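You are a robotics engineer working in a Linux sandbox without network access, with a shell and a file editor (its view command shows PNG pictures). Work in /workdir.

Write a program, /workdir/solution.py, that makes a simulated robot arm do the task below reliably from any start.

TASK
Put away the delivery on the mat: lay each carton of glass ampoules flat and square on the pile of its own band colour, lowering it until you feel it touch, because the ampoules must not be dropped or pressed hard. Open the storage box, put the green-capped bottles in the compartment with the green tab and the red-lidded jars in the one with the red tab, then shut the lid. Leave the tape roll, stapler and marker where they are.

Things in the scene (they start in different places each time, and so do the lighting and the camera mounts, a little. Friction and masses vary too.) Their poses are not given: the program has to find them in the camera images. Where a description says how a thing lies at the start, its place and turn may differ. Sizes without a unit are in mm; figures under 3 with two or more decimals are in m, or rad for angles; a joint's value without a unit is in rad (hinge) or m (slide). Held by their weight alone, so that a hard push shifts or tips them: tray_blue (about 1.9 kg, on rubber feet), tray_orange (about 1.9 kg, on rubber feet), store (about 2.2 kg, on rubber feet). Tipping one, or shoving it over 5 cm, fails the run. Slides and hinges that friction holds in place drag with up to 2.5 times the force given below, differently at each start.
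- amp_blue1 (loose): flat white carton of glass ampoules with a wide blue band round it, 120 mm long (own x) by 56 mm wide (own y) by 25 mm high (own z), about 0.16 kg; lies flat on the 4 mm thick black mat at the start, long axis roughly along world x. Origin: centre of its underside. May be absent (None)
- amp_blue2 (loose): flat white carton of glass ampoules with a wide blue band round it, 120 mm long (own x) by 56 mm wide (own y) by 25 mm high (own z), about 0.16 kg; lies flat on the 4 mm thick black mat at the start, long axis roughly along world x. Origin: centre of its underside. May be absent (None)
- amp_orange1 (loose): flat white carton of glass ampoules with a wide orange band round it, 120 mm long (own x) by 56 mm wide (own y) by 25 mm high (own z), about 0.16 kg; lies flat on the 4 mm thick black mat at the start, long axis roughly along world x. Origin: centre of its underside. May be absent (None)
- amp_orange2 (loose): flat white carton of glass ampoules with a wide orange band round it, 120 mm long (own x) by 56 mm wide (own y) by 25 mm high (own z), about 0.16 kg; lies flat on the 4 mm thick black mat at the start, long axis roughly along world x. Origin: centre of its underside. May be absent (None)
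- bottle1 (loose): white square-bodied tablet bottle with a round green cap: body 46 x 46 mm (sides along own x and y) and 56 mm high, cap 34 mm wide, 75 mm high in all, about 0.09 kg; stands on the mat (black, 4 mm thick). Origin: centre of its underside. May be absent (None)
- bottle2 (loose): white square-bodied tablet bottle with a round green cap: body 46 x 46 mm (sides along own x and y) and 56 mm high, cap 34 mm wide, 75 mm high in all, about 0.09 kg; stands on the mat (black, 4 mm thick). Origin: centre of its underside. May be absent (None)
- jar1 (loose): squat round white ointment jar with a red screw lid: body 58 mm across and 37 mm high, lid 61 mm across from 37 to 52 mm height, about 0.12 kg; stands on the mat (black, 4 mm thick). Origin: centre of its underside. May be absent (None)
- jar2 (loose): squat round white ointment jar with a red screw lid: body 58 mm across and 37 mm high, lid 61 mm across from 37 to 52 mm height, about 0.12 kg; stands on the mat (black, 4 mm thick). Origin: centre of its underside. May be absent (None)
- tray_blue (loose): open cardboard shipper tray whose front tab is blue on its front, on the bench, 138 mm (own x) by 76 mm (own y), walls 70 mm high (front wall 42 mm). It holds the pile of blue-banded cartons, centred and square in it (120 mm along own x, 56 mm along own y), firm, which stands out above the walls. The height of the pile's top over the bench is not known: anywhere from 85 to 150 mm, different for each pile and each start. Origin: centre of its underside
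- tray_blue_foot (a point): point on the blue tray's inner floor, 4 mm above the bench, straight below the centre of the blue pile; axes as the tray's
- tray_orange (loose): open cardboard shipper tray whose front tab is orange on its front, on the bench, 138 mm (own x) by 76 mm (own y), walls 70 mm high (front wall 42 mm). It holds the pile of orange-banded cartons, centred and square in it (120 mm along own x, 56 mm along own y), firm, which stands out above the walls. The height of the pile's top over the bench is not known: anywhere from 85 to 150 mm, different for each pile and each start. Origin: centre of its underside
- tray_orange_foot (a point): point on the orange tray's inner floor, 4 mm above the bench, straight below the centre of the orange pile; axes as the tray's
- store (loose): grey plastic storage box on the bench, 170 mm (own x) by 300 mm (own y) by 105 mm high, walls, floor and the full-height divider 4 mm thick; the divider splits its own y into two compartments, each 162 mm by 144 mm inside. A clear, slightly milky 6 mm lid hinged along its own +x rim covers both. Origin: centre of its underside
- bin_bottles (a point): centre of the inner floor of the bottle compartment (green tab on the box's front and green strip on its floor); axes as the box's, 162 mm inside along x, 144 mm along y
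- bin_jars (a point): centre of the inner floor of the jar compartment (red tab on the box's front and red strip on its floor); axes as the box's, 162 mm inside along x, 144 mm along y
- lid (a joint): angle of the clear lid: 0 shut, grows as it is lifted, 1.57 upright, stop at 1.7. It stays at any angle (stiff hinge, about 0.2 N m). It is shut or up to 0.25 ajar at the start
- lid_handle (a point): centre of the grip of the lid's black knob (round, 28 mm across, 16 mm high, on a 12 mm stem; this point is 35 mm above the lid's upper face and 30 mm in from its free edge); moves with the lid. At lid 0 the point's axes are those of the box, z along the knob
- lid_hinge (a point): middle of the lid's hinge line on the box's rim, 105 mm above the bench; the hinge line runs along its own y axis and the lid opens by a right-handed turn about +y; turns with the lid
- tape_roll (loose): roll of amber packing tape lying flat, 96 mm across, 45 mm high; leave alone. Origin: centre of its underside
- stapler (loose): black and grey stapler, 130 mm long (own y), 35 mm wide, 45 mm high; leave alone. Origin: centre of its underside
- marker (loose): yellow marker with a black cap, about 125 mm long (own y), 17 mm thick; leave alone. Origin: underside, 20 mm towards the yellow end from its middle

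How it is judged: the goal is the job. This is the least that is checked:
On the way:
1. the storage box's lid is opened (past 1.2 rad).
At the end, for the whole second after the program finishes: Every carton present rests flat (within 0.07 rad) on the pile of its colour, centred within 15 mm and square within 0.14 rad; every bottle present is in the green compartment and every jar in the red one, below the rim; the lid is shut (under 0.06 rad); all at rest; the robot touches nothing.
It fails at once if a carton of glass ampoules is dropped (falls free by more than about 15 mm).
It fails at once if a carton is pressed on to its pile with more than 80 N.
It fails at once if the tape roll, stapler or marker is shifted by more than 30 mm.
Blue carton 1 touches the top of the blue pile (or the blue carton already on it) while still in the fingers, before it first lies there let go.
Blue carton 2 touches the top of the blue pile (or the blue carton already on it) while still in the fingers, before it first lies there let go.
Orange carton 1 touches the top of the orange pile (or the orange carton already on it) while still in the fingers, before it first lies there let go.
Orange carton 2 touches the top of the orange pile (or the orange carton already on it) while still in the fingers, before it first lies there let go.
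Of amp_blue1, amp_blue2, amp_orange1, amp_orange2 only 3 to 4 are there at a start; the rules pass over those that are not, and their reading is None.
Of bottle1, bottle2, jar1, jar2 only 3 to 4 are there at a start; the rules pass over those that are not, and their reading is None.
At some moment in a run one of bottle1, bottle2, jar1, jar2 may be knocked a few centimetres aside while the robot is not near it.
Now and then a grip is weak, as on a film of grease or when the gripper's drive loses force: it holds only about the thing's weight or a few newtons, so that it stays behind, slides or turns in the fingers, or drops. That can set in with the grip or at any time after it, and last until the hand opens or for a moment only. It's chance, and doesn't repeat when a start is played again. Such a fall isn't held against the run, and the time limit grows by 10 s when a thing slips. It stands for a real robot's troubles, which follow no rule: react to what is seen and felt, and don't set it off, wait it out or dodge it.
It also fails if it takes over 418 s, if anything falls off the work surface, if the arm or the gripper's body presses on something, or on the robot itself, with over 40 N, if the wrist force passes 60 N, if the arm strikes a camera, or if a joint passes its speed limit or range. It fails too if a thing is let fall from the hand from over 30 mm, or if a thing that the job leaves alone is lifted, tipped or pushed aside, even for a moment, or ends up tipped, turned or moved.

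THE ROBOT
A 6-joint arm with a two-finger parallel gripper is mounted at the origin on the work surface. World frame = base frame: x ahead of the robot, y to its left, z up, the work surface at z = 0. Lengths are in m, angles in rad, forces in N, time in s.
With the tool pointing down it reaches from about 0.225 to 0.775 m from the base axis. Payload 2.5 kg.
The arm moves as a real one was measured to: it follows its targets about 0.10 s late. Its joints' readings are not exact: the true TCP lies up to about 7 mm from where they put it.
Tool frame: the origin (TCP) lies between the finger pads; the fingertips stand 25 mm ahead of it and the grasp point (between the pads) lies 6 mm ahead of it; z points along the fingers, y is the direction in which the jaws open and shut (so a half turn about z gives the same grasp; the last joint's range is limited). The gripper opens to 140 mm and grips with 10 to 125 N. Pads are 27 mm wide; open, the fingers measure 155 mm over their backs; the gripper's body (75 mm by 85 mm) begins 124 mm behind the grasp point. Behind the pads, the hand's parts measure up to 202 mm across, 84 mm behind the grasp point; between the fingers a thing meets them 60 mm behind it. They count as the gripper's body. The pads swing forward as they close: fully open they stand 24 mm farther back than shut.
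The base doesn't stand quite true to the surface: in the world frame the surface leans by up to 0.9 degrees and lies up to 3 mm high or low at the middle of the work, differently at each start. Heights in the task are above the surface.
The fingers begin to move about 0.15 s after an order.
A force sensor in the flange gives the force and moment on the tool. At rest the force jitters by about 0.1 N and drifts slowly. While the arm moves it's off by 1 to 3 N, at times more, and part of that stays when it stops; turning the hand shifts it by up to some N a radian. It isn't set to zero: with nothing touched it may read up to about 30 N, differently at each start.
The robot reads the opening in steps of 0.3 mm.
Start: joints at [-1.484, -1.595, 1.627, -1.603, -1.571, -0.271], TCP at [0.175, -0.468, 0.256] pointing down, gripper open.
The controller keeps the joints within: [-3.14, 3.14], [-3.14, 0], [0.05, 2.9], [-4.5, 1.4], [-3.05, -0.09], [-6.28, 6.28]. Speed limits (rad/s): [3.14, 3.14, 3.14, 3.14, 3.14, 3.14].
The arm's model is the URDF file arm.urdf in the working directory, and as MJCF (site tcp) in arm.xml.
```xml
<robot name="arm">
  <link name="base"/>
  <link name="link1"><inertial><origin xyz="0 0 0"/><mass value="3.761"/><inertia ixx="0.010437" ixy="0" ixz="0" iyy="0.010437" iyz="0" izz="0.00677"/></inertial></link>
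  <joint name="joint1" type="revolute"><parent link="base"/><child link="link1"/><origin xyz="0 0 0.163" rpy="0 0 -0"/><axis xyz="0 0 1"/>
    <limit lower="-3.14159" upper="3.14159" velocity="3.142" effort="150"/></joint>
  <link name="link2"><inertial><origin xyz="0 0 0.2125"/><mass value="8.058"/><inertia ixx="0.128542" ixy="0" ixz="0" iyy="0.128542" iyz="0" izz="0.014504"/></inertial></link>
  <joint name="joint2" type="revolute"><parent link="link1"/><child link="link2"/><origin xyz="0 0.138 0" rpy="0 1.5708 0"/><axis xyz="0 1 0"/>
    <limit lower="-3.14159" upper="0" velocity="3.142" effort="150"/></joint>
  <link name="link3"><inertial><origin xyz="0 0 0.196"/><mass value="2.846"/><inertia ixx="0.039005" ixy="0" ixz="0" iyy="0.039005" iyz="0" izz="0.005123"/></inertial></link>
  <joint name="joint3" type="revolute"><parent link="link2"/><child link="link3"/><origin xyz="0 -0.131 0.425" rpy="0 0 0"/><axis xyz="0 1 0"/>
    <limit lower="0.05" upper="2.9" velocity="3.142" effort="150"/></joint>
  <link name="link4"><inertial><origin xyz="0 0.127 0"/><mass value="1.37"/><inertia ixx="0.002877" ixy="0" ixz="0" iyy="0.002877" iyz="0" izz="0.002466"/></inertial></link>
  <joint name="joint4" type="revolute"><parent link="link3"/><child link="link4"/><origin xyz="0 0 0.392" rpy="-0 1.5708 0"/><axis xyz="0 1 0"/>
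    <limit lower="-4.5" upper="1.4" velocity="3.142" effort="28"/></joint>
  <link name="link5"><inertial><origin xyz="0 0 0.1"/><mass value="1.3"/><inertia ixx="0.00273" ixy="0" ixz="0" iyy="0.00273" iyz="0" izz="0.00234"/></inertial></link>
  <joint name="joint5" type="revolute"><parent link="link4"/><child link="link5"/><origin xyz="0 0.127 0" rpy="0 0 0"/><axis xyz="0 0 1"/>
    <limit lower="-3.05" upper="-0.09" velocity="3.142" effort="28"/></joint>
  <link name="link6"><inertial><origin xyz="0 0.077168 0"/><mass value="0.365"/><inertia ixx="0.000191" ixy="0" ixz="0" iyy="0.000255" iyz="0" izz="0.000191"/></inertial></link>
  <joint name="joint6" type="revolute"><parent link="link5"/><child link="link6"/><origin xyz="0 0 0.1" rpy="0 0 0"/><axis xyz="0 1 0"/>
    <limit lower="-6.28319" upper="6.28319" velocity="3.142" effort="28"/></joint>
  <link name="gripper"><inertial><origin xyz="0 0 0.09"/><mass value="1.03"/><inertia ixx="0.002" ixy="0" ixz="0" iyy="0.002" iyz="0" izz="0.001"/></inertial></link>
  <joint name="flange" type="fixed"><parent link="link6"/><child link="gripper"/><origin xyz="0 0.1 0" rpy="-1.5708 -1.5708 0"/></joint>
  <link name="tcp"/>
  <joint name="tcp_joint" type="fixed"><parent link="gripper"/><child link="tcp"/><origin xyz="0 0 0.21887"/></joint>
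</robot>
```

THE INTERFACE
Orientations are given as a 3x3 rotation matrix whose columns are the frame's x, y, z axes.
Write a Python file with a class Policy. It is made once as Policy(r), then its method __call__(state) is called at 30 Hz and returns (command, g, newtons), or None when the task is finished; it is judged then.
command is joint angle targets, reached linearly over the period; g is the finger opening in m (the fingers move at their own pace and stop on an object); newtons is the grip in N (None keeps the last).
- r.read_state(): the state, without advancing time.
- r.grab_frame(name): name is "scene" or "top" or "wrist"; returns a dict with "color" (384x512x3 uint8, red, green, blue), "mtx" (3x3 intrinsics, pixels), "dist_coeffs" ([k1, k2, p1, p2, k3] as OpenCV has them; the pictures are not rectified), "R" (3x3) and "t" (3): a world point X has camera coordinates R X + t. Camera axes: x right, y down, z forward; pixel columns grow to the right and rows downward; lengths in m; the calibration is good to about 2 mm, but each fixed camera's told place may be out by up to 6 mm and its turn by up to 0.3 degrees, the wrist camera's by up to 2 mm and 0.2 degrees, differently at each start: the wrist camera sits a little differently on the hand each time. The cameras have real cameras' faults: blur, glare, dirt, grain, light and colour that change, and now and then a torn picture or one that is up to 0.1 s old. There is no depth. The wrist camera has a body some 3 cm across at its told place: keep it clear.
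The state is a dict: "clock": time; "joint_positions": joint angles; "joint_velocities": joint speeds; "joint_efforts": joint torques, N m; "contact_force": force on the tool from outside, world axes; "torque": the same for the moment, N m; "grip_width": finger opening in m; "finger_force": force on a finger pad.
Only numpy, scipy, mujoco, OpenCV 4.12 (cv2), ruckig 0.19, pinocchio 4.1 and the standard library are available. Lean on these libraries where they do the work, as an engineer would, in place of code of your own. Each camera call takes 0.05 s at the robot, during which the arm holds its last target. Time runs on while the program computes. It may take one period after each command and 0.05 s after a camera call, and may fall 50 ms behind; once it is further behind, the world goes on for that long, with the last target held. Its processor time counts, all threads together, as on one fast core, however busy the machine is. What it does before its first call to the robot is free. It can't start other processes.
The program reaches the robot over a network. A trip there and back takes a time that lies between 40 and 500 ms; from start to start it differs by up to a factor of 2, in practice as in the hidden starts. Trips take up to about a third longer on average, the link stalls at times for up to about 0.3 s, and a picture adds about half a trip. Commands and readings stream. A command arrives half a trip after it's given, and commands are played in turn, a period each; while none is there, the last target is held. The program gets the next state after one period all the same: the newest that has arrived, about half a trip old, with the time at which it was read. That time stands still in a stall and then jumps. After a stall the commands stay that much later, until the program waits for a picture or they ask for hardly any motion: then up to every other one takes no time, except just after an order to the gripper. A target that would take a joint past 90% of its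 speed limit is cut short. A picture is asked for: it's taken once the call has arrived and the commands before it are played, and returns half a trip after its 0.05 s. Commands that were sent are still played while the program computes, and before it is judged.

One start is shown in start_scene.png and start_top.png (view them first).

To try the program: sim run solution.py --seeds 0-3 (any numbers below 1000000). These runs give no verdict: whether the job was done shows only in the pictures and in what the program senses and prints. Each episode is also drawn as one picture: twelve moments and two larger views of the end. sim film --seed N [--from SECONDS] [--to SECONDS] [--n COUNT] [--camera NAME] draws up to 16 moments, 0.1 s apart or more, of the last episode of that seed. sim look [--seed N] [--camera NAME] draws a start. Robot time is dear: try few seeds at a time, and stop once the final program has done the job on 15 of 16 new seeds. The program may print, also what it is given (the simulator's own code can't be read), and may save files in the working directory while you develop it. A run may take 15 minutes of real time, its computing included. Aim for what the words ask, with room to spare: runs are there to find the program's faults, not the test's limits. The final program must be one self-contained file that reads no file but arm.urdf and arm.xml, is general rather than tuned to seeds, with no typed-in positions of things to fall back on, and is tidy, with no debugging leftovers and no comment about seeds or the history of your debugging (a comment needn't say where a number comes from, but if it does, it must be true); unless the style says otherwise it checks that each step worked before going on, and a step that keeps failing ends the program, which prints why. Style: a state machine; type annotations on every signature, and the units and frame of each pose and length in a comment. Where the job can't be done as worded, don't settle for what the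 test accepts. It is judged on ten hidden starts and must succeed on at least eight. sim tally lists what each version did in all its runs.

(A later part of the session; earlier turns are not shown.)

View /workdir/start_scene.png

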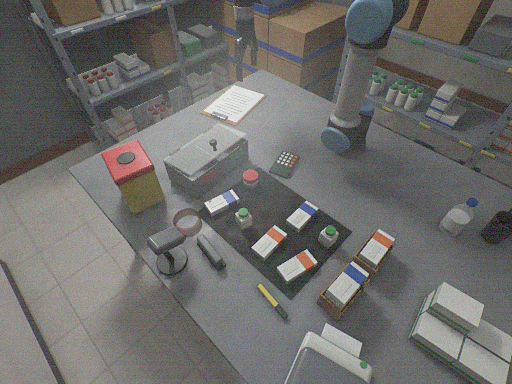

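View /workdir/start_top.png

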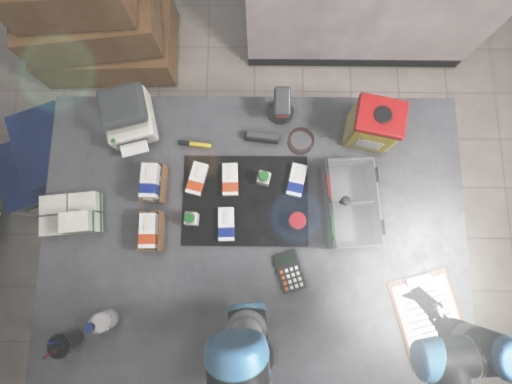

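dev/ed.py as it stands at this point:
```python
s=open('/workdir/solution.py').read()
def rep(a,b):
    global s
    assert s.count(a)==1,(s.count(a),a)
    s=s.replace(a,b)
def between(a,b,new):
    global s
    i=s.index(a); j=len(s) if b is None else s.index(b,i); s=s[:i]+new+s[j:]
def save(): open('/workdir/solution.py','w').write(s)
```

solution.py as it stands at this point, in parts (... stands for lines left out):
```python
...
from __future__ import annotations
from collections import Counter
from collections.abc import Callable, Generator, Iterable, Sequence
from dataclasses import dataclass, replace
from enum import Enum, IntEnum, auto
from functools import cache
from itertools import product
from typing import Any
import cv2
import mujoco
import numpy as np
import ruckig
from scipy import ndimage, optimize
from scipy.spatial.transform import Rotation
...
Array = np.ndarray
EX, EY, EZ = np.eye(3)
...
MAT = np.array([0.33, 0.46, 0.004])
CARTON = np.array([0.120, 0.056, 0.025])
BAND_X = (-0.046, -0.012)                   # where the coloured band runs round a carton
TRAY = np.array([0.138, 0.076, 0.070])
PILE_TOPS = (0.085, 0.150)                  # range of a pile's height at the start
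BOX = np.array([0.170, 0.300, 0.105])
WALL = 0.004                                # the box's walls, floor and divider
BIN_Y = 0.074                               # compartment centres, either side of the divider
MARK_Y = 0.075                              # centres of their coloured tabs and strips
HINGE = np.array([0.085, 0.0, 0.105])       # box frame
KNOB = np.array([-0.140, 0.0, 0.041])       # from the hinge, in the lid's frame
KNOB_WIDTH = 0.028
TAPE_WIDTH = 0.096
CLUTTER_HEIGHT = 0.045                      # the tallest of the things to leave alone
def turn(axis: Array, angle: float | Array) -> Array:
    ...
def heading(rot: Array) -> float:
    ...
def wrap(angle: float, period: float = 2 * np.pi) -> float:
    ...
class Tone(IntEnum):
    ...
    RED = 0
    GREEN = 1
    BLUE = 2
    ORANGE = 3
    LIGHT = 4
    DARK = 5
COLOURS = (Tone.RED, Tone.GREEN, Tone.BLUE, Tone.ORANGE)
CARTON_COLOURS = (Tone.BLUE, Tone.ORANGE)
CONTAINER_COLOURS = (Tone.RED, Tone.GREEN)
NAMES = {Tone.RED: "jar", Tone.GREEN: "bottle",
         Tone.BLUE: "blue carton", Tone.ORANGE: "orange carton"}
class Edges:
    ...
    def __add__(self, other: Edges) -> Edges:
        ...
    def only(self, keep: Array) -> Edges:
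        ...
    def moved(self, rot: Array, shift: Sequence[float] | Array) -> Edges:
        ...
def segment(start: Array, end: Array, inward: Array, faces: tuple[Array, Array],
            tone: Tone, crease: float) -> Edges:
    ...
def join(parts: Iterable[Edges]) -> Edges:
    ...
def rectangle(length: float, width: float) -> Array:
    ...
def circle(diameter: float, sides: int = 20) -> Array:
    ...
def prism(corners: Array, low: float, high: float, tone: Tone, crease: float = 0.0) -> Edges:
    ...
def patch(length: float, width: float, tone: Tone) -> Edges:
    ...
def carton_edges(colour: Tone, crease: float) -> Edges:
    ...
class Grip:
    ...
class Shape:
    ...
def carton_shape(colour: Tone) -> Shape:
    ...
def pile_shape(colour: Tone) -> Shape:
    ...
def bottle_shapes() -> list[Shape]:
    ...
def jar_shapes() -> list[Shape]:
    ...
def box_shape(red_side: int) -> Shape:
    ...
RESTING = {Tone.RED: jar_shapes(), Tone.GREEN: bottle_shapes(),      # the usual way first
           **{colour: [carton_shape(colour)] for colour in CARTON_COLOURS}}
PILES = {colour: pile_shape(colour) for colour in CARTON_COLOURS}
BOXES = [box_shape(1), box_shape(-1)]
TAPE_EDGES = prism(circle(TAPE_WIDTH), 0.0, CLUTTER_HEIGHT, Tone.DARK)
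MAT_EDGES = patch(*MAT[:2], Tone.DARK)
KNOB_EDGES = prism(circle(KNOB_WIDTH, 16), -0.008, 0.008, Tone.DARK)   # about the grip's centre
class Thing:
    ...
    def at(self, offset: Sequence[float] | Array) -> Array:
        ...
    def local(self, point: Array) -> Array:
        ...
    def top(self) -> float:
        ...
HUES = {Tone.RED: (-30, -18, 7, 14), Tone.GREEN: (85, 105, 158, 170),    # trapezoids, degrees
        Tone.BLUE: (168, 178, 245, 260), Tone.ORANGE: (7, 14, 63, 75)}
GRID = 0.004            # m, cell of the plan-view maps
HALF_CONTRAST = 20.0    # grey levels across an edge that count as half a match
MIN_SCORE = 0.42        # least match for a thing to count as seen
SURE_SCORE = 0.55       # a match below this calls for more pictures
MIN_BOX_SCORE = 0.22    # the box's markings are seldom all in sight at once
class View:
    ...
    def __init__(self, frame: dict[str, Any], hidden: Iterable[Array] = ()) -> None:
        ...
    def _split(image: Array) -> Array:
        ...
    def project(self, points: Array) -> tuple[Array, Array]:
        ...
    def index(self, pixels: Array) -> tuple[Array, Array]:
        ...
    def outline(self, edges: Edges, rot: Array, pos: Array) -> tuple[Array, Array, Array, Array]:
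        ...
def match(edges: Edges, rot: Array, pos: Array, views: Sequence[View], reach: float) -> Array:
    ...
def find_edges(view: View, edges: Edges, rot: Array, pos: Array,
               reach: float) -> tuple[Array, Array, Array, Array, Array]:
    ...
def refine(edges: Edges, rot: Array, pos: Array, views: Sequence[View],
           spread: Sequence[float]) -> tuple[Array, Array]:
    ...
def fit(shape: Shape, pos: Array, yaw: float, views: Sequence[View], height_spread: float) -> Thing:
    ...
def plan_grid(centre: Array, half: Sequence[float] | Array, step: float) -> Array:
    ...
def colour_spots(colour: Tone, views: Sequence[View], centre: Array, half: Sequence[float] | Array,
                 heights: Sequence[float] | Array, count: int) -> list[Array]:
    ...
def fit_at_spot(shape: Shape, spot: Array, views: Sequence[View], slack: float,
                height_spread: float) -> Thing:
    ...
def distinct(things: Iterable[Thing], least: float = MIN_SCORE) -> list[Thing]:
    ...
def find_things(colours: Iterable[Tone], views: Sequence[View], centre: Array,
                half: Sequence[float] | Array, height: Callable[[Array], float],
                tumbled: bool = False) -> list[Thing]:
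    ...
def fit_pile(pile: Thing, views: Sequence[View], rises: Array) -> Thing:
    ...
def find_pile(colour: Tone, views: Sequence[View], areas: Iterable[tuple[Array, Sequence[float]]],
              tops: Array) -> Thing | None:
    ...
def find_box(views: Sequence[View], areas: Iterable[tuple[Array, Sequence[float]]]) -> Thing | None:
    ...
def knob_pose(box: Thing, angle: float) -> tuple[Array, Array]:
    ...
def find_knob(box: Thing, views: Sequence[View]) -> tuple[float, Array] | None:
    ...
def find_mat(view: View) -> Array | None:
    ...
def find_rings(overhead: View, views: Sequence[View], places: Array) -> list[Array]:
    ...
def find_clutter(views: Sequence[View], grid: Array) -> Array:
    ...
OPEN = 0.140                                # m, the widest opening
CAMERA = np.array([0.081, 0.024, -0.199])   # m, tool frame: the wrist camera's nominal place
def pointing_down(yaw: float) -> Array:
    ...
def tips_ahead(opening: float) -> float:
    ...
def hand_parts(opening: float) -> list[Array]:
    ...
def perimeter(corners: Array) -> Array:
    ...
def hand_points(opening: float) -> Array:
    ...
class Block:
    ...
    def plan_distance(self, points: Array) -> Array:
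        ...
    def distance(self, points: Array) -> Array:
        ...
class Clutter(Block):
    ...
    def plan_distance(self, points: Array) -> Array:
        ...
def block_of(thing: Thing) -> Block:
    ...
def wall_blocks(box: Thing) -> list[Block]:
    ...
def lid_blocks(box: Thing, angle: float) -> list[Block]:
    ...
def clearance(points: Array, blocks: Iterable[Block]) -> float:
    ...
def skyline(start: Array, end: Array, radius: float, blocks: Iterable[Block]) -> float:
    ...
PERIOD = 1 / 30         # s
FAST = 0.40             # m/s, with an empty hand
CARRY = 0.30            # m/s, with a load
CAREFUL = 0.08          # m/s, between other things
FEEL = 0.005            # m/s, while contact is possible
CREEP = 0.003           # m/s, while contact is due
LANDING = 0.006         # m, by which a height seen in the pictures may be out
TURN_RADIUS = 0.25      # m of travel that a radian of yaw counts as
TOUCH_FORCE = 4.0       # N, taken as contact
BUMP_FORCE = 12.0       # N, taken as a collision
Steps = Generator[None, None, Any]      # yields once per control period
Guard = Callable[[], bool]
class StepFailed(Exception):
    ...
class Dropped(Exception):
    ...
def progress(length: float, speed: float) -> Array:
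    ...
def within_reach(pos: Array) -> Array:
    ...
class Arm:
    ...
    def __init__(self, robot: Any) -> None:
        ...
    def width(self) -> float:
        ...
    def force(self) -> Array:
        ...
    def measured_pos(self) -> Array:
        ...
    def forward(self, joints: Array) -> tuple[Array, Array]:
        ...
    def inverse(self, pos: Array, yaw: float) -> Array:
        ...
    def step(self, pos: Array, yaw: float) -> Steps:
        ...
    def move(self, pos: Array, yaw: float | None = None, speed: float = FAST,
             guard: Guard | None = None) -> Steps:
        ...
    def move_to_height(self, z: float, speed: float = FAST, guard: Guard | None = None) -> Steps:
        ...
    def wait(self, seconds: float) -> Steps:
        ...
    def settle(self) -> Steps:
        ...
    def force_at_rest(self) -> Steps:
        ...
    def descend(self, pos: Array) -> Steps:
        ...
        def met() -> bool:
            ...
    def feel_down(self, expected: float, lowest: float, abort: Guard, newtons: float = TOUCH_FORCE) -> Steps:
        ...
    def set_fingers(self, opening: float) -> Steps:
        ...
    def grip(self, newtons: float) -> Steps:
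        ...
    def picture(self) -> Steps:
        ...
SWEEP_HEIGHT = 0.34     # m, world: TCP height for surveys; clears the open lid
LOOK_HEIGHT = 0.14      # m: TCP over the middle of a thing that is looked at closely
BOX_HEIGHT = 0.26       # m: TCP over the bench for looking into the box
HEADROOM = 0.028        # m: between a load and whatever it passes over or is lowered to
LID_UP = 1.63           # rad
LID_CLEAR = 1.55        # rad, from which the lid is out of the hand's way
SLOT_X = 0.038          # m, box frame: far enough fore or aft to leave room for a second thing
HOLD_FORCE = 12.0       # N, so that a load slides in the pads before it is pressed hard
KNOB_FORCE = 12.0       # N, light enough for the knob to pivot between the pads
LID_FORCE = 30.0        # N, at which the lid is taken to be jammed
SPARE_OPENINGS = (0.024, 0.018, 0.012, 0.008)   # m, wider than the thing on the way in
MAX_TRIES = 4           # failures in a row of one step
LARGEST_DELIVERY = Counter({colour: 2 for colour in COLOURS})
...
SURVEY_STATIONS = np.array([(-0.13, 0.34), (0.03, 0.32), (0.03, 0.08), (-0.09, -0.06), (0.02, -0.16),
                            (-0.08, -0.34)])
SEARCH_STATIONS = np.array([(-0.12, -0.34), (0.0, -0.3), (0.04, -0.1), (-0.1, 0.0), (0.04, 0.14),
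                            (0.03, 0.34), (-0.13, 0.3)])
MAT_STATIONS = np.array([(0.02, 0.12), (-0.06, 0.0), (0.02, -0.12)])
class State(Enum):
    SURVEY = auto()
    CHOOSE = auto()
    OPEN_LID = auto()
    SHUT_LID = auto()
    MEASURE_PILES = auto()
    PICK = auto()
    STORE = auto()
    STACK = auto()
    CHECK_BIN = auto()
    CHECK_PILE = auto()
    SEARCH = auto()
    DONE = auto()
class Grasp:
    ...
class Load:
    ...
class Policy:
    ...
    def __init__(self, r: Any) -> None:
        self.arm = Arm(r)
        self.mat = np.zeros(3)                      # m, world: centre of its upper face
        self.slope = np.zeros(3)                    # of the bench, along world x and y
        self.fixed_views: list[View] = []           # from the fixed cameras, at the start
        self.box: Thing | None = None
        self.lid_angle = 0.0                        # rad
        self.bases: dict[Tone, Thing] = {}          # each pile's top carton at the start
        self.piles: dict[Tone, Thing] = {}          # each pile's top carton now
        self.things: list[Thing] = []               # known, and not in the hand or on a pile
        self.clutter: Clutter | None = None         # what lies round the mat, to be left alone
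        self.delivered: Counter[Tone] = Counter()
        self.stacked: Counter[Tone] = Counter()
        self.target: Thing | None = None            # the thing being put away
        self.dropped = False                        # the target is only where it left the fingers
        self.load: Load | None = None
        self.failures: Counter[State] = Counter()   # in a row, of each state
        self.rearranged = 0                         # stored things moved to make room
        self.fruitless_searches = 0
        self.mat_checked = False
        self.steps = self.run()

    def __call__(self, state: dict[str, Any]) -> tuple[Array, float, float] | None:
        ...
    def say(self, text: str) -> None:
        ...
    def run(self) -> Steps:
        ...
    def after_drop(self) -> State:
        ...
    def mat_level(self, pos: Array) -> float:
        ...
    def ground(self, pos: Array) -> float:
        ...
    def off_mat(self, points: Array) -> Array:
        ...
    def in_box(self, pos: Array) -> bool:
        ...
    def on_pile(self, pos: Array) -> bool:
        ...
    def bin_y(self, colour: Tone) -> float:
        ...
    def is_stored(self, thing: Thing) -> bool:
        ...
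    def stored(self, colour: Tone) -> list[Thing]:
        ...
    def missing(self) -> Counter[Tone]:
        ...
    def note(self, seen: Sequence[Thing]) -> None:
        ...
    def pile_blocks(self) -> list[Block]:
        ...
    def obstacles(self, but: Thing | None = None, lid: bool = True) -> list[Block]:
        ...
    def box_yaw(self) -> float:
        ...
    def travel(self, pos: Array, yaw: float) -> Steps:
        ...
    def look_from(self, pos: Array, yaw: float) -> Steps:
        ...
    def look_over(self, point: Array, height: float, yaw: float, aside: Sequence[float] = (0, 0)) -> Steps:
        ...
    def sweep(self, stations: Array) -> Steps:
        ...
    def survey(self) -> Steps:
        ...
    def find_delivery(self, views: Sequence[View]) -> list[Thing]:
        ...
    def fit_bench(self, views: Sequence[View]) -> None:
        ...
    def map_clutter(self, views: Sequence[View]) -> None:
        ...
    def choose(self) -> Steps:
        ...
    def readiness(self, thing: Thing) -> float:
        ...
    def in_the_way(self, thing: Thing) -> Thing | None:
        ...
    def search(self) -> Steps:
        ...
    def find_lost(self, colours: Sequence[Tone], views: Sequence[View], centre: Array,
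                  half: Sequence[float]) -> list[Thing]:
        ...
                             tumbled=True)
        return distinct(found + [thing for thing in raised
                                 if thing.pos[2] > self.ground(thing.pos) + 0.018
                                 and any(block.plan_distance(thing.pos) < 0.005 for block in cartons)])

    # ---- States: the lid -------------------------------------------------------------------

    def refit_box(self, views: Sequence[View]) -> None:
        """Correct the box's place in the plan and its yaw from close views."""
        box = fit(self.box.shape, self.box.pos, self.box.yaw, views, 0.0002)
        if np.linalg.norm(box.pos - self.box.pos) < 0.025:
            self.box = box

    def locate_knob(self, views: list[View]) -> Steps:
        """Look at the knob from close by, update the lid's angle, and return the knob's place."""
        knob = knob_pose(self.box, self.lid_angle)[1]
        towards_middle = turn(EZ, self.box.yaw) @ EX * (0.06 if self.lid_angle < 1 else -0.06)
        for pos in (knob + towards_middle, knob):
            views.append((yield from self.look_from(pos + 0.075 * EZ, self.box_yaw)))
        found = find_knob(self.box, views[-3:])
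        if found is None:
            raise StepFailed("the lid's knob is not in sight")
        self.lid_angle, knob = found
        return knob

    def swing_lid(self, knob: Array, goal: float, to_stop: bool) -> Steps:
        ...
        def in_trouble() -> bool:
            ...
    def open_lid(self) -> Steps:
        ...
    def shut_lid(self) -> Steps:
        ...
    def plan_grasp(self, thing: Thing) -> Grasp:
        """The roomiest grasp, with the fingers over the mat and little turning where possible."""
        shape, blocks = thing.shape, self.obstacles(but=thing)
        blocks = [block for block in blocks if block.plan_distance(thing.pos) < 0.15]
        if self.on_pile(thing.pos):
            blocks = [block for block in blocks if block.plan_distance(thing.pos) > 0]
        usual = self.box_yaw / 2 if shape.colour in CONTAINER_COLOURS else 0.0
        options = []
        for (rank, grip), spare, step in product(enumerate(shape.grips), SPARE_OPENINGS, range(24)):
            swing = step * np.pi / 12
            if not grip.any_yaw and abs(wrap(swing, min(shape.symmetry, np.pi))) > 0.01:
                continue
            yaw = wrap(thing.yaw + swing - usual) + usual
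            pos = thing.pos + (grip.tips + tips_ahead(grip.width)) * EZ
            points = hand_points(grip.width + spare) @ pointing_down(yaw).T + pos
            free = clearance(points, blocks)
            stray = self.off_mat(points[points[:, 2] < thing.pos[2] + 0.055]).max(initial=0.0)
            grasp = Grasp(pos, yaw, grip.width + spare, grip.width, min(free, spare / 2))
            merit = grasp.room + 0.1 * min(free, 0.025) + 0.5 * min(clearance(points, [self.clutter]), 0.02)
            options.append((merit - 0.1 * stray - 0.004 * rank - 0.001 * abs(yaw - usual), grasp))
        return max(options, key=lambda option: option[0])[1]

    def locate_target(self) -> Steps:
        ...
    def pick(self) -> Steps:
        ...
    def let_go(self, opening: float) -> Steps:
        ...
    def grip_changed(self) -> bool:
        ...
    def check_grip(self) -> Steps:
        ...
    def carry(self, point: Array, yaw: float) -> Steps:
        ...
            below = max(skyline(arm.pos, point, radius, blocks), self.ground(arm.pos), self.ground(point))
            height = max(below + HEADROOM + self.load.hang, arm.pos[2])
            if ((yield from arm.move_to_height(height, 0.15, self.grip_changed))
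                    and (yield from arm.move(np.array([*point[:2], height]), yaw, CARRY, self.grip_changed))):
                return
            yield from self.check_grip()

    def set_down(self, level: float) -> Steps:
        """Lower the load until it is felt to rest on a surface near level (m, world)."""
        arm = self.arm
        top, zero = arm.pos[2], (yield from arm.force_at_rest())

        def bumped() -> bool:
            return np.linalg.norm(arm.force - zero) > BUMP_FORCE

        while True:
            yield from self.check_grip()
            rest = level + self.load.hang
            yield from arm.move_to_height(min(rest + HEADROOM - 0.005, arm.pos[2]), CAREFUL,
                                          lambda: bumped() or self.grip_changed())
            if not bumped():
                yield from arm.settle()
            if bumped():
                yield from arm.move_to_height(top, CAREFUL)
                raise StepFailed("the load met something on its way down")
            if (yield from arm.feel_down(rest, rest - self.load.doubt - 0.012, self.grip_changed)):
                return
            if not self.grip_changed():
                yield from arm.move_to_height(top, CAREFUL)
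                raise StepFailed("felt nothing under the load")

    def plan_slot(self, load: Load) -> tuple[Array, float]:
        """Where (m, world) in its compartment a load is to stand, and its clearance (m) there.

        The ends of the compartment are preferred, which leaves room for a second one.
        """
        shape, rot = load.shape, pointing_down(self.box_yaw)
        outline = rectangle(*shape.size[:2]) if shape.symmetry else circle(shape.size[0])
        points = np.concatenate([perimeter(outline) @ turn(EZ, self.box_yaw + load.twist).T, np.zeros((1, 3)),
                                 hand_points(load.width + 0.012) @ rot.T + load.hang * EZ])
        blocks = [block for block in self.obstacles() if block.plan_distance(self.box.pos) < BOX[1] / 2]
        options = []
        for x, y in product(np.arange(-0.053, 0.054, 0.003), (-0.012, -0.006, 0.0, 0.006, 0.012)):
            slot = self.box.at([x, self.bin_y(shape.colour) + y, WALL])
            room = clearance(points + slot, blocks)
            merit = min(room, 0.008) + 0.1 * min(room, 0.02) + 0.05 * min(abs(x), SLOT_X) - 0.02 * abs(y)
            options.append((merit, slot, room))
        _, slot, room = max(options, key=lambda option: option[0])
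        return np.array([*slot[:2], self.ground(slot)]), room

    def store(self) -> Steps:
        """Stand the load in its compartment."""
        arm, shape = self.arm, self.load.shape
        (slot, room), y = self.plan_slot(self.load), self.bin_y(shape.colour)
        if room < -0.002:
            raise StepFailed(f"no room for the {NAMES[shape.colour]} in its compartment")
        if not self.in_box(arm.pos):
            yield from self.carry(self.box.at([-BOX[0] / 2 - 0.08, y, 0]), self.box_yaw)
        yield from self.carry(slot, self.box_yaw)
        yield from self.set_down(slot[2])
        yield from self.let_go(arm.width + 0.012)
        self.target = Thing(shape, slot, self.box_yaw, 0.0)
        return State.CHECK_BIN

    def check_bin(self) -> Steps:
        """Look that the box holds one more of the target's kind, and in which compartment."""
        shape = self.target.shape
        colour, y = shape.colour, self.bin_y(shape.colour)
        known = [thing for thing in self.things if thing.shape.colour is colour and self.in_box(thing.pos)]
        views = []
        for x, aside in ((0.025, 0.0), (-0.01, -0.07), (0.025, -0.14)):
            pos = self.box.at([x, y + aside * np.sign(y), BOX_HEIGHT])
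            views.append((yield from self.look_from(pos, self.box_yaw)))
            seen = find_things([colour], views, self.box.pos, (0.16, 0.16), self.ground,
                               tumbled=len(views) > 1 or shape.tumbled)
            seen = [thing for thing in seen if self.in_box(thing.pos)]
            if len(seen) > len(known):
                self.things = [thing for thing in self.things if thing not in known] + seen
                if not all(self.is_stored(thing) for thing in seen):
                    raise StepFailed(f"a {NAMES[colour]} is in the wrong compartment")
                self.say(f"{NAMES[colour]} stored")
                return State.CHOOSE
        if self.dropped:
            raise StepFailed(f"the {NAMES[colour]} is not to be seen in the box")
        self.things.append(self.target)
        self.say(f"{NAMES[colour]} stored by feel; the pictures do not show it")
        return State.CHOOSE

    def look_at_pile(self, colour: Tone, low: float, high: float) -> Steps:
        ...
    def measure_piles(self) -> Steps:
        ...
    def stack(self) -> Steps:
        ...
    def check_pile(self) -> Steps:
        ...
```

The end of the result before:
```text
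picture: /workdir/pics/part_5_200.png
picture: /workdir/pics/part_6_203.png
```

```bash
cd /workdir; python -c "
import cv2,numpy as np
a=cv2.imread('pics/part_2_200.png'); b=cv2.imread('pics/part_6_203.png')
cv2.imwrite('m.png',np.vstack([cv2.resize(a[:225],None,fx=1.6,fy=1.6,interpolation=cv2.INTER_CUBIC),cv2.resize(b[:450],None,fx=1.6,fy=1.6,interpolation=cv2.INTER_CUBIC)]))"
```

View /workdir/m.png

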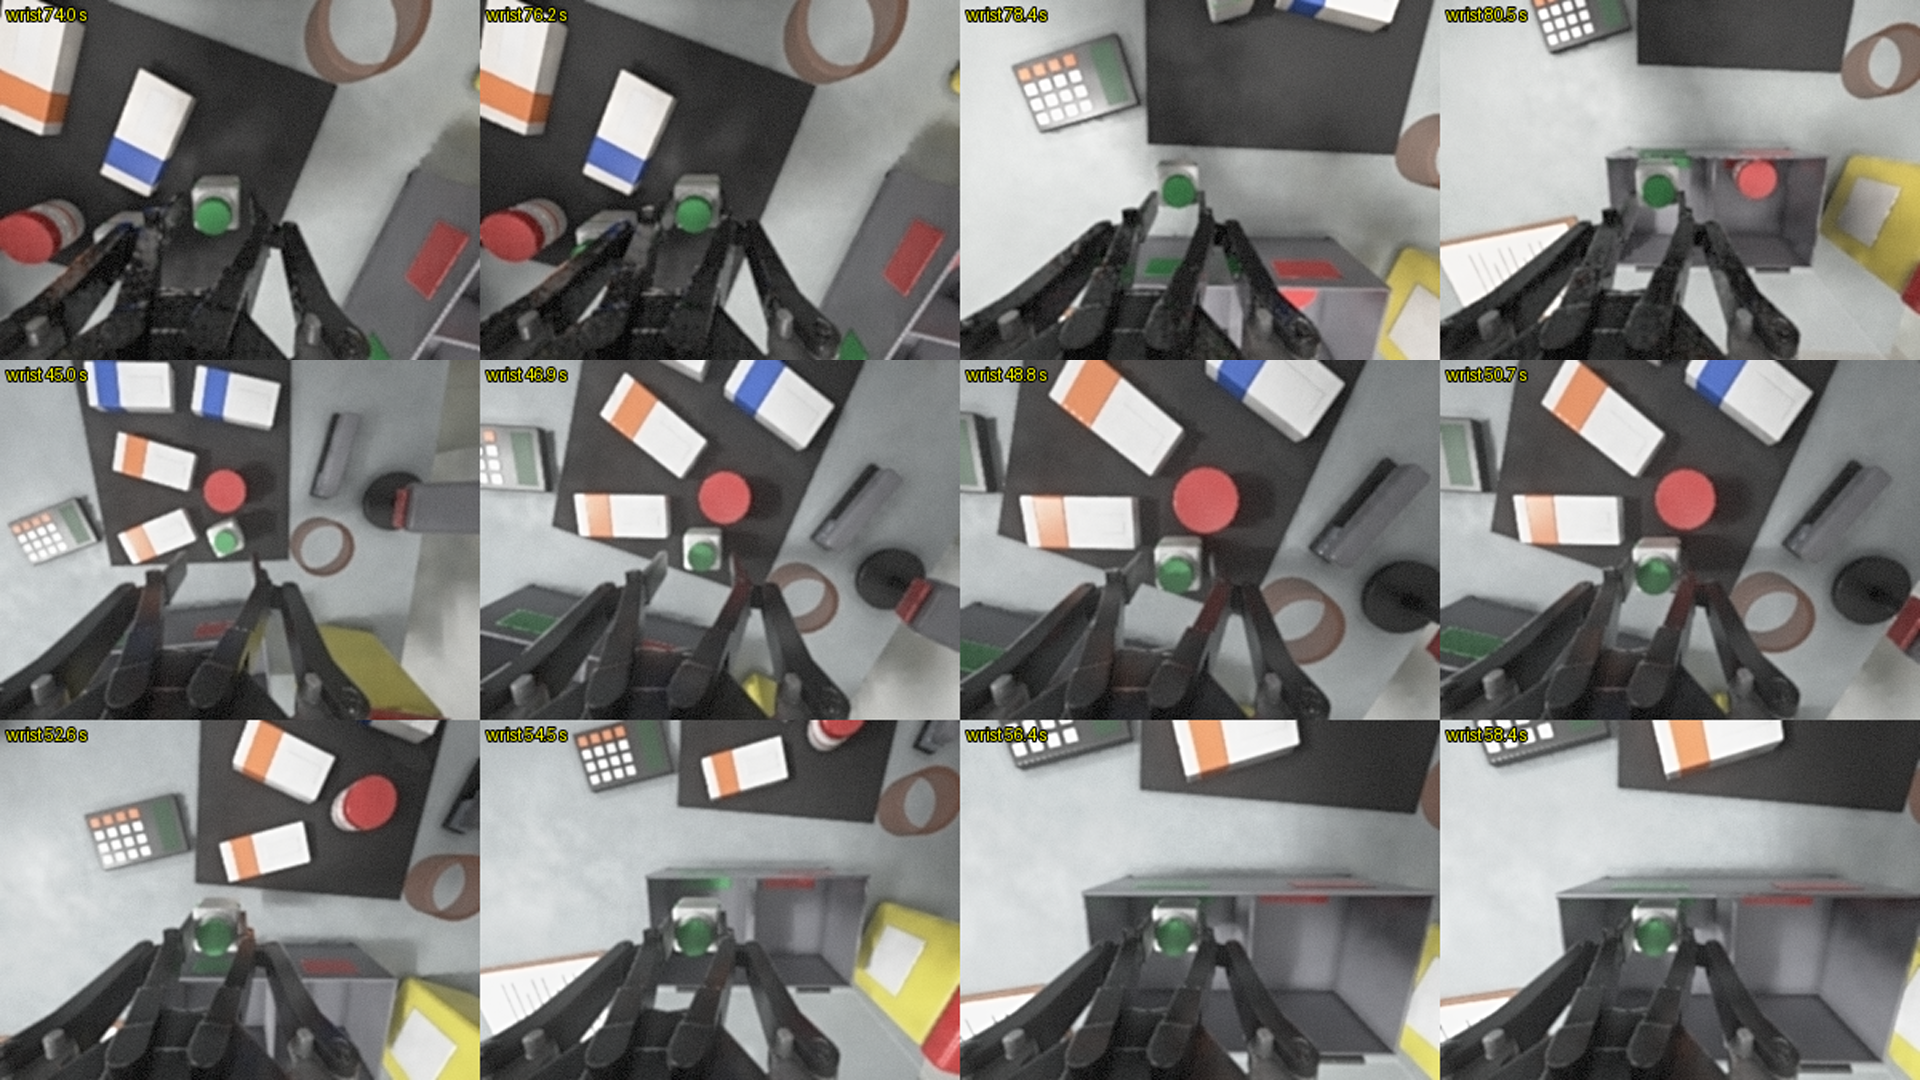

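```bash
cd /workdir/dev; cat > e61.py <<'EOF'
from ed import *
between('''    def refit_box(''','''    def locate_knob(''','''    def refit_box(self, views: Sequence[View]) -> None:
        """Correct the box's place in the plan and its yaw from close views that show it well."""
        box = self.box
        places = plan_grid(box.pos, (0.02, 0.02), 0.004).reshape(-1, 3)
        best = places[match(box.shape.edges, turn(EZ, box.yaw), places, views, 0.005).argmax()]
        box = fit(box.shape, best, box.yaw, views, 0.0002)
        if box.score > MIN_BOX_SCORE:
            self.box = box

''')
save()
EOF
cp ../solution.py ../old/v15.py; python e61.py; cd ..; cat > dev/a9.py <<'EOF'
import sys,pickle,re,glob,time,numpy as np,types
sys.path.insert(0,'.'); import solution as S
np.set_printoptions(precision=1,suppress=True)
rng=np.random.default_rng(0)
for t in sorted(glob.glob('old/r*.txt')+glob.glob('data/r*.txt')):
    L=open(t).read().split('\n'); b=[l for l in L if ' box RED' in l]
    if not b: continue
    m=re.findall(r'-?\d+\.\d*',b[-1].split('[]')[1]); x,y,z,yaw,sc=map(float,m)
    fr,_=pickle.load(open(t[:-3]+'pkl','rb'))
    true=S.Thing(S.BOXES[0],np.array([x,y,z]),yaw,0)
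    out=[]
    for i,f in enumerate(fr):
        if f['name']!='wrist': continue
        c=true.local(-f['R'].T@f['t'])
        if abs(c[0]+.056)<.008 and abs(c[2]-.459)<.008 and abs(c[1])<.11:
            import mujoco
            M=mujoco.MjModel.from_xml_path('arm.xml'); D=mujoco.MjData(M); D.qpos[:]=f['q']; mujoco.mj_kinematics(M,D)
            v=S.View(f,[p@D.site_xmat[0].reshape(3,3).T+D.site_xpos[0] for p in S.hand_parts(.14)])
            row=[]
            for k in range(3):
                d=rng.uniform(-1,1,3)*[.013,.013,.06]*(k>0)
                p=types.SimpleNamespace(box=S.replace(true,pos=true.pos+[d[0],d[1],0],yaw=yaw+d[2]))
                t0=time.process_time(); S.Policy.refit_box(p,[v]); dt=time.process_time()-t0
                e=true.local(p.box.pos)*1000
                row.append(f"{e[0]:5.1f},{e[1]:5.1f},{(p.box.yaw-yaw)*1000:4.0f} s{p.box.score:.2f}")
            print(t[-12:],i,' | '.join(row),f'{dt:.2f}')
EOF
python dev/a9.py
```

```text
r4358202.txt 10   1.0, -0.6,  -5 s0.50 |   1.0, -0.8,  -4 s0.50 |   1.0, -0.6,  -5 s0.50 0.01
r4358202.txt 14  -0.0,  0.0,   0 s0.65 |  -0.0, -0.0,   0 s0.65 |  -0.0, -0.0,   0 s0.65 0.01
r4358202.txt 17  -0.6, -0.0, -11 s0.49 |  -0.6, -0.0, -11 s0.49 |  -0.6, -0.0, -11 s0.49 0.01
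r1129792.txt 10   0.6, -0.2,   1 s0.51 |   0.6, -0.2,   1 s0.50 |   0.6, -0.2,   1 s0.51 0.01
r1129792.txt 14   0.0,  0.0,  -0 s0.67 |   0.0, -0.0,  -0 s0.67 |   0.0,  0.0,  -0 s0.67 0.01
r1129792.txt 17   2.1, -0.5,   0 s0.53 |   2.1, -0.5,   0 s0.53 |   2.1, -0.5,   0 s0.53 0.01
r1129792.txt 22   2.0, -0.4,  -0 s0.53 |   2.0, -0.4,  -0 s0.53 |   2.0, -0.4,  -0 s0.53 0.01
r1129792.txt 25  -1.5,  0.0,  -2 s0.38 |  -1.5,  0.0,  -2 s0.38 |  -0.9, -0.4,   5 s0.38 0.01
r1129792.txt 28  -1.6, -0.0,  -1 s0.38 |  -1.0, -0.4,   5 s0.38 |  -1.5,  0.0,  -0 s0.38 0.01
r1227840.txt 10   1.5, -1.4,  12 s0.53 |   1.7, -1.7,  12 s0.51 |   1.5, -1.4,  12 s0.51 0.01
r1227840.txt 14   0.0, -0.1,   0 s0.65 |   0.1, -0.2,   3 s0.66 |   0.1, -0.1,   2 s0.66 0.01
r1227840.txt 17  -1.9,  0.6,  11 s0.62 |  -1.8,  0.6,  11 s0.62 |  -1.9,  0.6,  11 s0.62 0.01
r1227840.txt 20  -1.7,  0.6,  11 s0.61 |  -1.5,  0.9,   8 s0.62 |  -1.7,  0.6,  11 s0.61 0.01
r1227840.txt 27   1.3,  1.3,  -9 s0.55 |   1.9,  0.8,  -3 s0.57 |   1.4,  1.4,  -9 s0.55 0.01
r1227840.txt 30   1.2,  1.4,  -8 s0.55 |   1.3,  1.4,  -8 s0.55 |   1.3,  1.4,  -9 s0.55 0.01
r1227840.txt 33  -2.6,  0.8,  13 s0.38 |  -2.3,  0.7,  13 s0.39 |  -2.4,  0.8,  11 s0.40 0.01
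r1227840.txt 44  -2.6,  0.7,  11 s0.37 |  -1.4,  0.4,  15 s0.35 |  -2.7,  0.8,  10 s0.38 0.01
r1259330.txt 10   0.6, -1.2,  -1 s0.54 |   0.5, -1.6,  -0 s0.52 |   0.6, -1.2,  -1 s0.54 0.01
r1259330.txt 14  -0.0,  0.1,   0 s0.67 |  -0.0,  0.1,   0 s0.67 |  -0.0,  0.1,   0 s0.67 0.01
r1259330.txt 17  -1.3,  0.1,  -4 s0.53 |  -1.3,  0.1,  -4 s0.53 |  -1.3,  0.1,  -4 s0.53 0.01
r1259330.txt 22  -1.4,  0.2,  -4 s0.54 |  -1.4,  0.2,  -4 s0.54 |  -1.4,  0.2,  -4 s0.54 0.01
r1259330.txt 25   2.2, -0.2,  -3 s0.50 |   0.9, -2.0,  13 s0.46 |   2.2, -0.2,  -3 s0.50 0.01
r1259330.txt 28   2.1, -0.4,  -4 s0.50 |   2.1, -0.5,  -4 s0.50 |   1.6, -1.0,   2 s0.49 0.01
r1413484.txt 10   0.0,  0.0,   0 s0.00 |   2.4, -8.5, -52 s0.00 |  11.0,  5.3, -13 s0.00 0.01
r1413484.txt 14  -0.1,  0.1,  -2 s0.55 |   0.6,  0.9, -10 s0.58 |   0.8, -0.8,  11 s0.56 0.01
r1413484.txt 19  -0.1,  1.7, -15 s0.39 |  -0.3,  1.5, -13 s0.42 |  -0.3,  1.4, -12 s0.43 0.01
r1413484.txt 22   5.5,  0.7,   1 s0.26 |   5.6,  1.8,  13 s0.29 |   4.8,  0.4,  15 s0.31 0.01
r1413484.txt 25   4.8,  1.1,   2 s0.31 |   2.7,  7.3, -26 s0.28 |   2.6,  2.2,  -5 s0.38 0.01
r1748373.txt 10   0.6, -2.1,  -2 s0.49 |   0.7, -2.1,  -2 s0.48 |   0.6, -2.2,  -1 s0.50 0.01
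r1748373.txt 14  -0.0,  0.1,   0 s0.66 |  -0.0,  0.1,   0 s0.66 |  -0.0, -0.0,  -0 s0.66 0.01
r1748373.txt 17   1.7, -0.9,   4 s0.55 |   1.7, -0.5,   4 s0.56 |   1.6, -0.3,   4 s0.56 0.01
r1748373.txt 20   1.7, -0.9,   2 s0.55 |   1.7, -0.8,   2 s0.55 |   1.7, -0.9,   2 s0.55 0.01
r1748373.txt 25  -1.6,  0.3,  -6 s0.42 |  -1.6,  0.3,  -6 s0.42 |  -1.6,  0.3,  -6 s0.42 0.01
r1748373.txt 28  -1.7,  0.4,  -6 s0.44 |  -2.2, 10.3, -55 s0.00 |  -1.8,  0.4,  -6 s0.44 0.01
r1801102.txt 10   1.1, -1.1,  -4 s0.55 |   1.2, -1.0,  -4 s0.55 |   1.1, -1.0,  -4 s0.55 0.01
r1801102.txt 14   0.0,  0.0,  -0 s0.67 |   0.0,  0.0,  -0 s0.67 |   0.0, -0.0,  -1 s0.67 0.01
r1801102.txt 25   1.6, -1.3,   3 s0.52 |   1.6, -1.3,   3 s0.52 |   1.6, -1.3,   3 s0.52 0.01
r1801102.txt 28  -1.7,  1.2, -20 s0.37 |  -1.7,  1.3, -20 s0.37 |  -1.5,  1.0, -18 s0.38 0.01
r1801102.txt 31   2.4, -0.8,  -5 s0.43 |   2.2, -0.9,  -3 s0.43 |   1.3, -1.9,   8 s0.40 0.01
r1801102.txt 34  -1.7,  1.1, -19 s0.36 |  -1.5,  0.8, -17 s0.35 |  -1.7,  1.1, -19 s0.36 0.01
r1902361.txt 10   3.9, -2.4,  -3 s0.38 |   4.0, -2.5,  -4 s0.33 |   1.8, -4.4,  19 s0.45 0.01
r1902361.txt 14  -0.1, -0.0,  -1 s0.65 |  -0.1,  0.2,  -0 s0.65 |  -0.1,  0.1,  -1 s0.65 0.01
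r1902361.txt 17  -1.5,  0.6,   3 s0.56 |  -1.5,  0.6,   3 s0.56 |  -1.5,  0.6,   3 s0.56 0.01
r1902361.txt 24   2.0,  1.1,  -7 s0.47 |   2.0,  1.1,  -7 s0.48 |   2.0,  1.2,  -7 s0.48 0.01
r1902361.txt 27  -1.5,  1.4,   1 s0.48 |  -1.4,  0.8,   2 s0.47 |  -1.5,  1.5,   1 s0.48 0.01
22521655.txt 10   4.5, -1.7,  11 s0.24 |   4.4, -2.4,  19 s0.26 |   4.5, -1.1,  13 s0.23 0.01
22521655.txt 13   0.0,  0.2,  -0 s0.57 |   0.0,  0.0,  -1 s0.57 |   0.1,  0.3,   1 s0.58 0.01
22521655.txt 16   1.8,  0.7,   2 s0.53 |   0.9,  1.2, -11 s0.53 |   1.9,  0.6,   3 s0.54 0.01
22521655.txt 23   1.8,  1.4,   2 s0.55 |   1.7,  1.5,   1 s0.54 |   1.9,  1.3,   4 s0.55 0.01
22521655.txt 26  -1.3,  0.8,   4 s0.41 |  -1.1,  0.9,   2 s0.42 |  -1.3,  0.8,   3 s0.41 0.01
r2901670.txt 10   1.9, -2.6,  -1 s0.30 |   1.9, -2.7,  -1 s0.29 |   2.0, -2.6,  -2 s0.30 0.01
r2901670.txt 14  -0.0,  0.0,  -0 s0.65 |   0.0,  0.0,  -0 s0.65 |  -0.3, -0.0,  -3 s0.65 0.01
r2901670.txt 17  -2.3,  0.6,  -8 s0.49 |  -2.2,  1.3,  -9 s0.49 |  -2.4,  0.5,  -7 s0.47 0.01
r2901670.txt 22   2.3,  0.3,  -5 s0.50 |   2.3,  0.4,  -5 s0.50 |   2.1,  0.2,  -3 s0.49 0.01
r2901670.txt 25  -2.3,  0.8, -10 s0.39 |  -2.3,  0.8, -10 s0.40 |  -2.3,  0.8, -10 s0.39 0.01
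r3067875.txt 10   1.6, -1.0,   2 s0.57 |   1.8, -0.8,   0 s0.58 |   1.7, -0.9,   1 s0.58 0.01
r3067875.txt 14  -0.0,  0.0,  -1 s0.67 |   0.1,  0.1,   0 s0.68 |   0.0,  0.0,  -0 s0.68 0.01
r3067875.txt 23   1.4,  0.2, -10 s0.63 |   1.5,  0.0,  -8 s0.63 |   1.6, -0.0,  -8 s0.63 0.01
r3067875.txt 26  -0.3,  0.4,  -8 s0.51 |  -0.3,  0.5,  -9 s0.51 |  -1.6, -0.2,   6 s0.52 0.01
/r549517.txt 10   1.2, -1.3,  -4 s0.35 |   1.2, -1.5,  -4 s0.34 |   1.1, -1.7,  -4 s0.34 0.01
/r549517.txt 14   0.0,  0.0,  -0 s0.67 |  -0.0, -0.1,  -0 s0.67 |  -0.0, -0.1,  -0 s0.67 0.01
/r549517.txt 17   1.8, -0.0,  -1 s0.61 |   1.8,  0.1,  -1 s0.61 |   1.8, -0.0,  -1 s0.61 0.01
/r549517.txt 20   1.7, -0.0,  -1 s0.61 |   1.6, -0.1,  -2 s0.61 |   1.7, -0.0,  -1 s0.61 0.01
/r549517.txt 23  -1.3,  0.3,  -4 s0.42 |  -1.3,  0.3,  -4 s0.42 |  -1.3,  0.3,  -4 s0.42 0.01
/r549517.txt 26  -1.4,  0.3,  -4 s0.43 |  -1.4,  0.3,  -4 s0.43 |  -1.4,  0.3,  -4 s0.43 0.01
/r755594.txt 10   0.8,  1.0,  -1 s0.57 |   0.8,  1.0,  -1 s0.57 |   0.9,  1.0,  -1 s0.57 0.01
/r755594.txt 14   0.0, -0.1,   0 s0.66 |   0.0, -0.0,  -0 s0.66 |   0.0, -0.1,   0 s0.66 0.01
/r755594.txt 19  -1.2,  0.7, -11 s0.62 |  -1.3,  0.6,  -9 s0.62 |  -1.2,  0.6, -11 s0.62 0.01
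/r755594.txt 22  -1.1,  0.6, -10 s0.61 |  -1.1,  0.6, -10 s0.61 |  -1.3,  0.6,  -8 s0.62 0.01
/r755594.txt 25  -1.2,  0.5,  -8 s0.53 |  -0.8,  0.7, -12 s0.52 |  -1.4,  0.5,  -6 s0.54 0.01
/r755594.txt 28  -1.1,  0.6, -11 s0.52 |  -1.1,  0.6, -11 s0.52 |  -1.0,  0.8, -13 s0.52 0.01
/r755594.txt 39   1.7, -1.3,   1 s0.55 |   1.2, -2.1,   9 s0.55 |   1.8, -0.9,  -2 s0.57 0.01
/r906126.txt 10   2.0, -1.1,   9 s0.38 |   1.9, -0.6,   4 s0.40 |   3.4,-17.1,  13 s0.28 0.01
/r906126.txt 14  -1.0,  0.4, -11 s0.55 |  -0.0,  0.0,   0 s0.60 |  -1.6,  0.7, -17 s0.53 0.01
/r906126.txt 17  -1.2,  0.1,  -6 s0.47 |  -1.2,  0.1,  -6 s0.47 |  -1.3,  0.1,  -6 s0.48 0.01
/r906126.txt 20   2.5,  0.1,  -6 s0.42 |   1.8,  0.7, -10 s0.41 |   2.9,  0.1,  -6 s0.42 0.01
/r906126.txt 23   1.9,  0.3,  -5 s0.42 |   2.4, -0.1,  -4 s0.42 |   0.6,  1.1, -16 s0.37 0.01
/r906126.txt 26  -1.4,  0.1,  -7 s0.35 |  -0.3, -1.2,   8 s0.32 |  -1.7,  0.2,  -8 s0.34 0.01
```

```bash
cd /workdir/dev; cat > e62.py <<'EOF'
from ed import *
rep('''        box = fit(box.shape, best, box.yaw, views, 0.0002)
        if box.score > MIN_BOX_SCORE:
            self.box = box
''','''        fits = distinct((fit(box.shape, pos, box.yaw, views, 0.0002) for pos in (box.pos, best)), MIN_BOX_SCORE)
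        self.box = fits[0] if fits else box
''')
rep('''        self.lid_angle = 0.0                        # rad
''','''        self.box_bumped = False                     # it may have been shifted since it was measured
        self.lid_angle = 0.0                        # rad
''')
between('''    def set_down(''','''    def plan_slot(''','''    def set_down(self, level: float) -> Steps:
        """Lower the load until it is felt to rest on a surface near level (m, world)."""
        arm = self.arm
        top, zero = arm.pos[2], (yield from arm.force_at_rest())

        def bumped() -> bool:
            return np.linalg.norm(arm.force - zero) > BUMP_FORCE

        while True:
            yield from self.check_grip()
            rest = level + self.load.hang
            yield from arm.move_to_height(min(rest + HEADROOM - 0.005, arm.pos[2]), CAREFUL,
                                          lambda: bumped() or self.grip_changed())
            if not bumped():
                yield from arm.settle()
            if bumped():
                trouble = "the load met something on its way down"
                break
            if (yield from arm.feel_down(rest, rest - self.load.doubt - 0.012, self.grip_changed)):
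                return
            if not self.grip_changed():
                trouble = "felt nothing under the load"
                break
        self.load = replace(self.load, doubt=self.load.doubt + 0.01)    # it may have turned in the pads
        yield from arm.move_to_height(top, CAREFUL)
        raise StepFailed(trouble)

''')
rep('''        The ends of the compartment are preferred, which leaves room for a second one.
''','''        The ends of the compartment are preferred, which leaves room for a second one. A load
        that has slid in the pads catches on the rim there, so every other try keeps further in.
''')
rep('''        options = []
        for x, y in product(np.arange(-0.053, 0.054, 0.003), (-0.012,''','''        farthest, options = 0.027 if self.failures[State.STORE] % 2 else 0.053, []     # m, box frame x
        for x, y in product(np.arange(-farthest, farthest + 0.002, 0.003), (-0.012,''')
rep('''        arm, shape = self.arm, self.load.shape
        (slot, room), y''','''        arm, shape = self.arm, self.load.shape
        self.box_bumped |= self.failures[State.STORE] > 0
        (slot, room), y''')
rep('''            seen = find_things([colour], views, self.box.pos, (0.16, 0.16), self.ground,
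''','''            if self.box_bumped:
                self.refit_box(views)
                self.box_bumped = False
            seen = find_things([colour], views, self.box.pos, (0.16, 0.16), self.ground,
''')
save()
EOF
python e62.py; cd ..; grep -n "farthest" -B8 -A10 solution.py; awk 'length>120' solution.py
```

```text
1508-        The ends of the compartment are preferred, which leaves room for a second one. A load
1509-        that has slid in the pads catches on the rim there, so every other try keeps further in.
1510-        """
1511-        shape, rot = load.shape, pointing_down(self.box_yaw)
1512-        outline = rectangle(*shape.size[:2]) if shape.symmetry else circle(shape.size[0])
1513-        points = np.concatenate([perimeter(outline) @ turn(EZ, self.box_yaw + load.twist).T, np.zeros((1, 3)),
1514-                                 hand_points(load.width + 0.012) @ rot.T + load.hang * EZ])
1515-        blocks = [block for block in self.obstacles() if block.plan_distance(self.box.pos) < BOX[1] / 2]
1516:        farthest, options = 0.027 if self.failures[State.STORE] % 2 else 0.053, []     # m, box frame x
1517:        for x, y in product(np.arange(-farthest, farthest + 0.002, 0.003), (-0.012, -0.006, 0.0, 0.006, 0.012)):
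1518-            slot = self.box.at([x, self.bin_y(shape.colour) + y, WALL])
1519-            room = clearance(points + slot, blocks)
1520-            merit = min(room, 0.008) + 0.1 * min(room, 0.02) + 0.05 * min(abs(x), SLOT_X) - 0.02 * abs(y)
1521-            options.append((merit, slot, room))
1522-        _, slot, room = max(options, key=lambda option: option[0])
1523-        return np.array([*slot[:2], self.ground(slot)]), room
1524-
1525-    def store(self) -> Steps:
1526-        """Stand the load in its compartment."""
1527-        arm, shape = self.arm, self.load.shape
```

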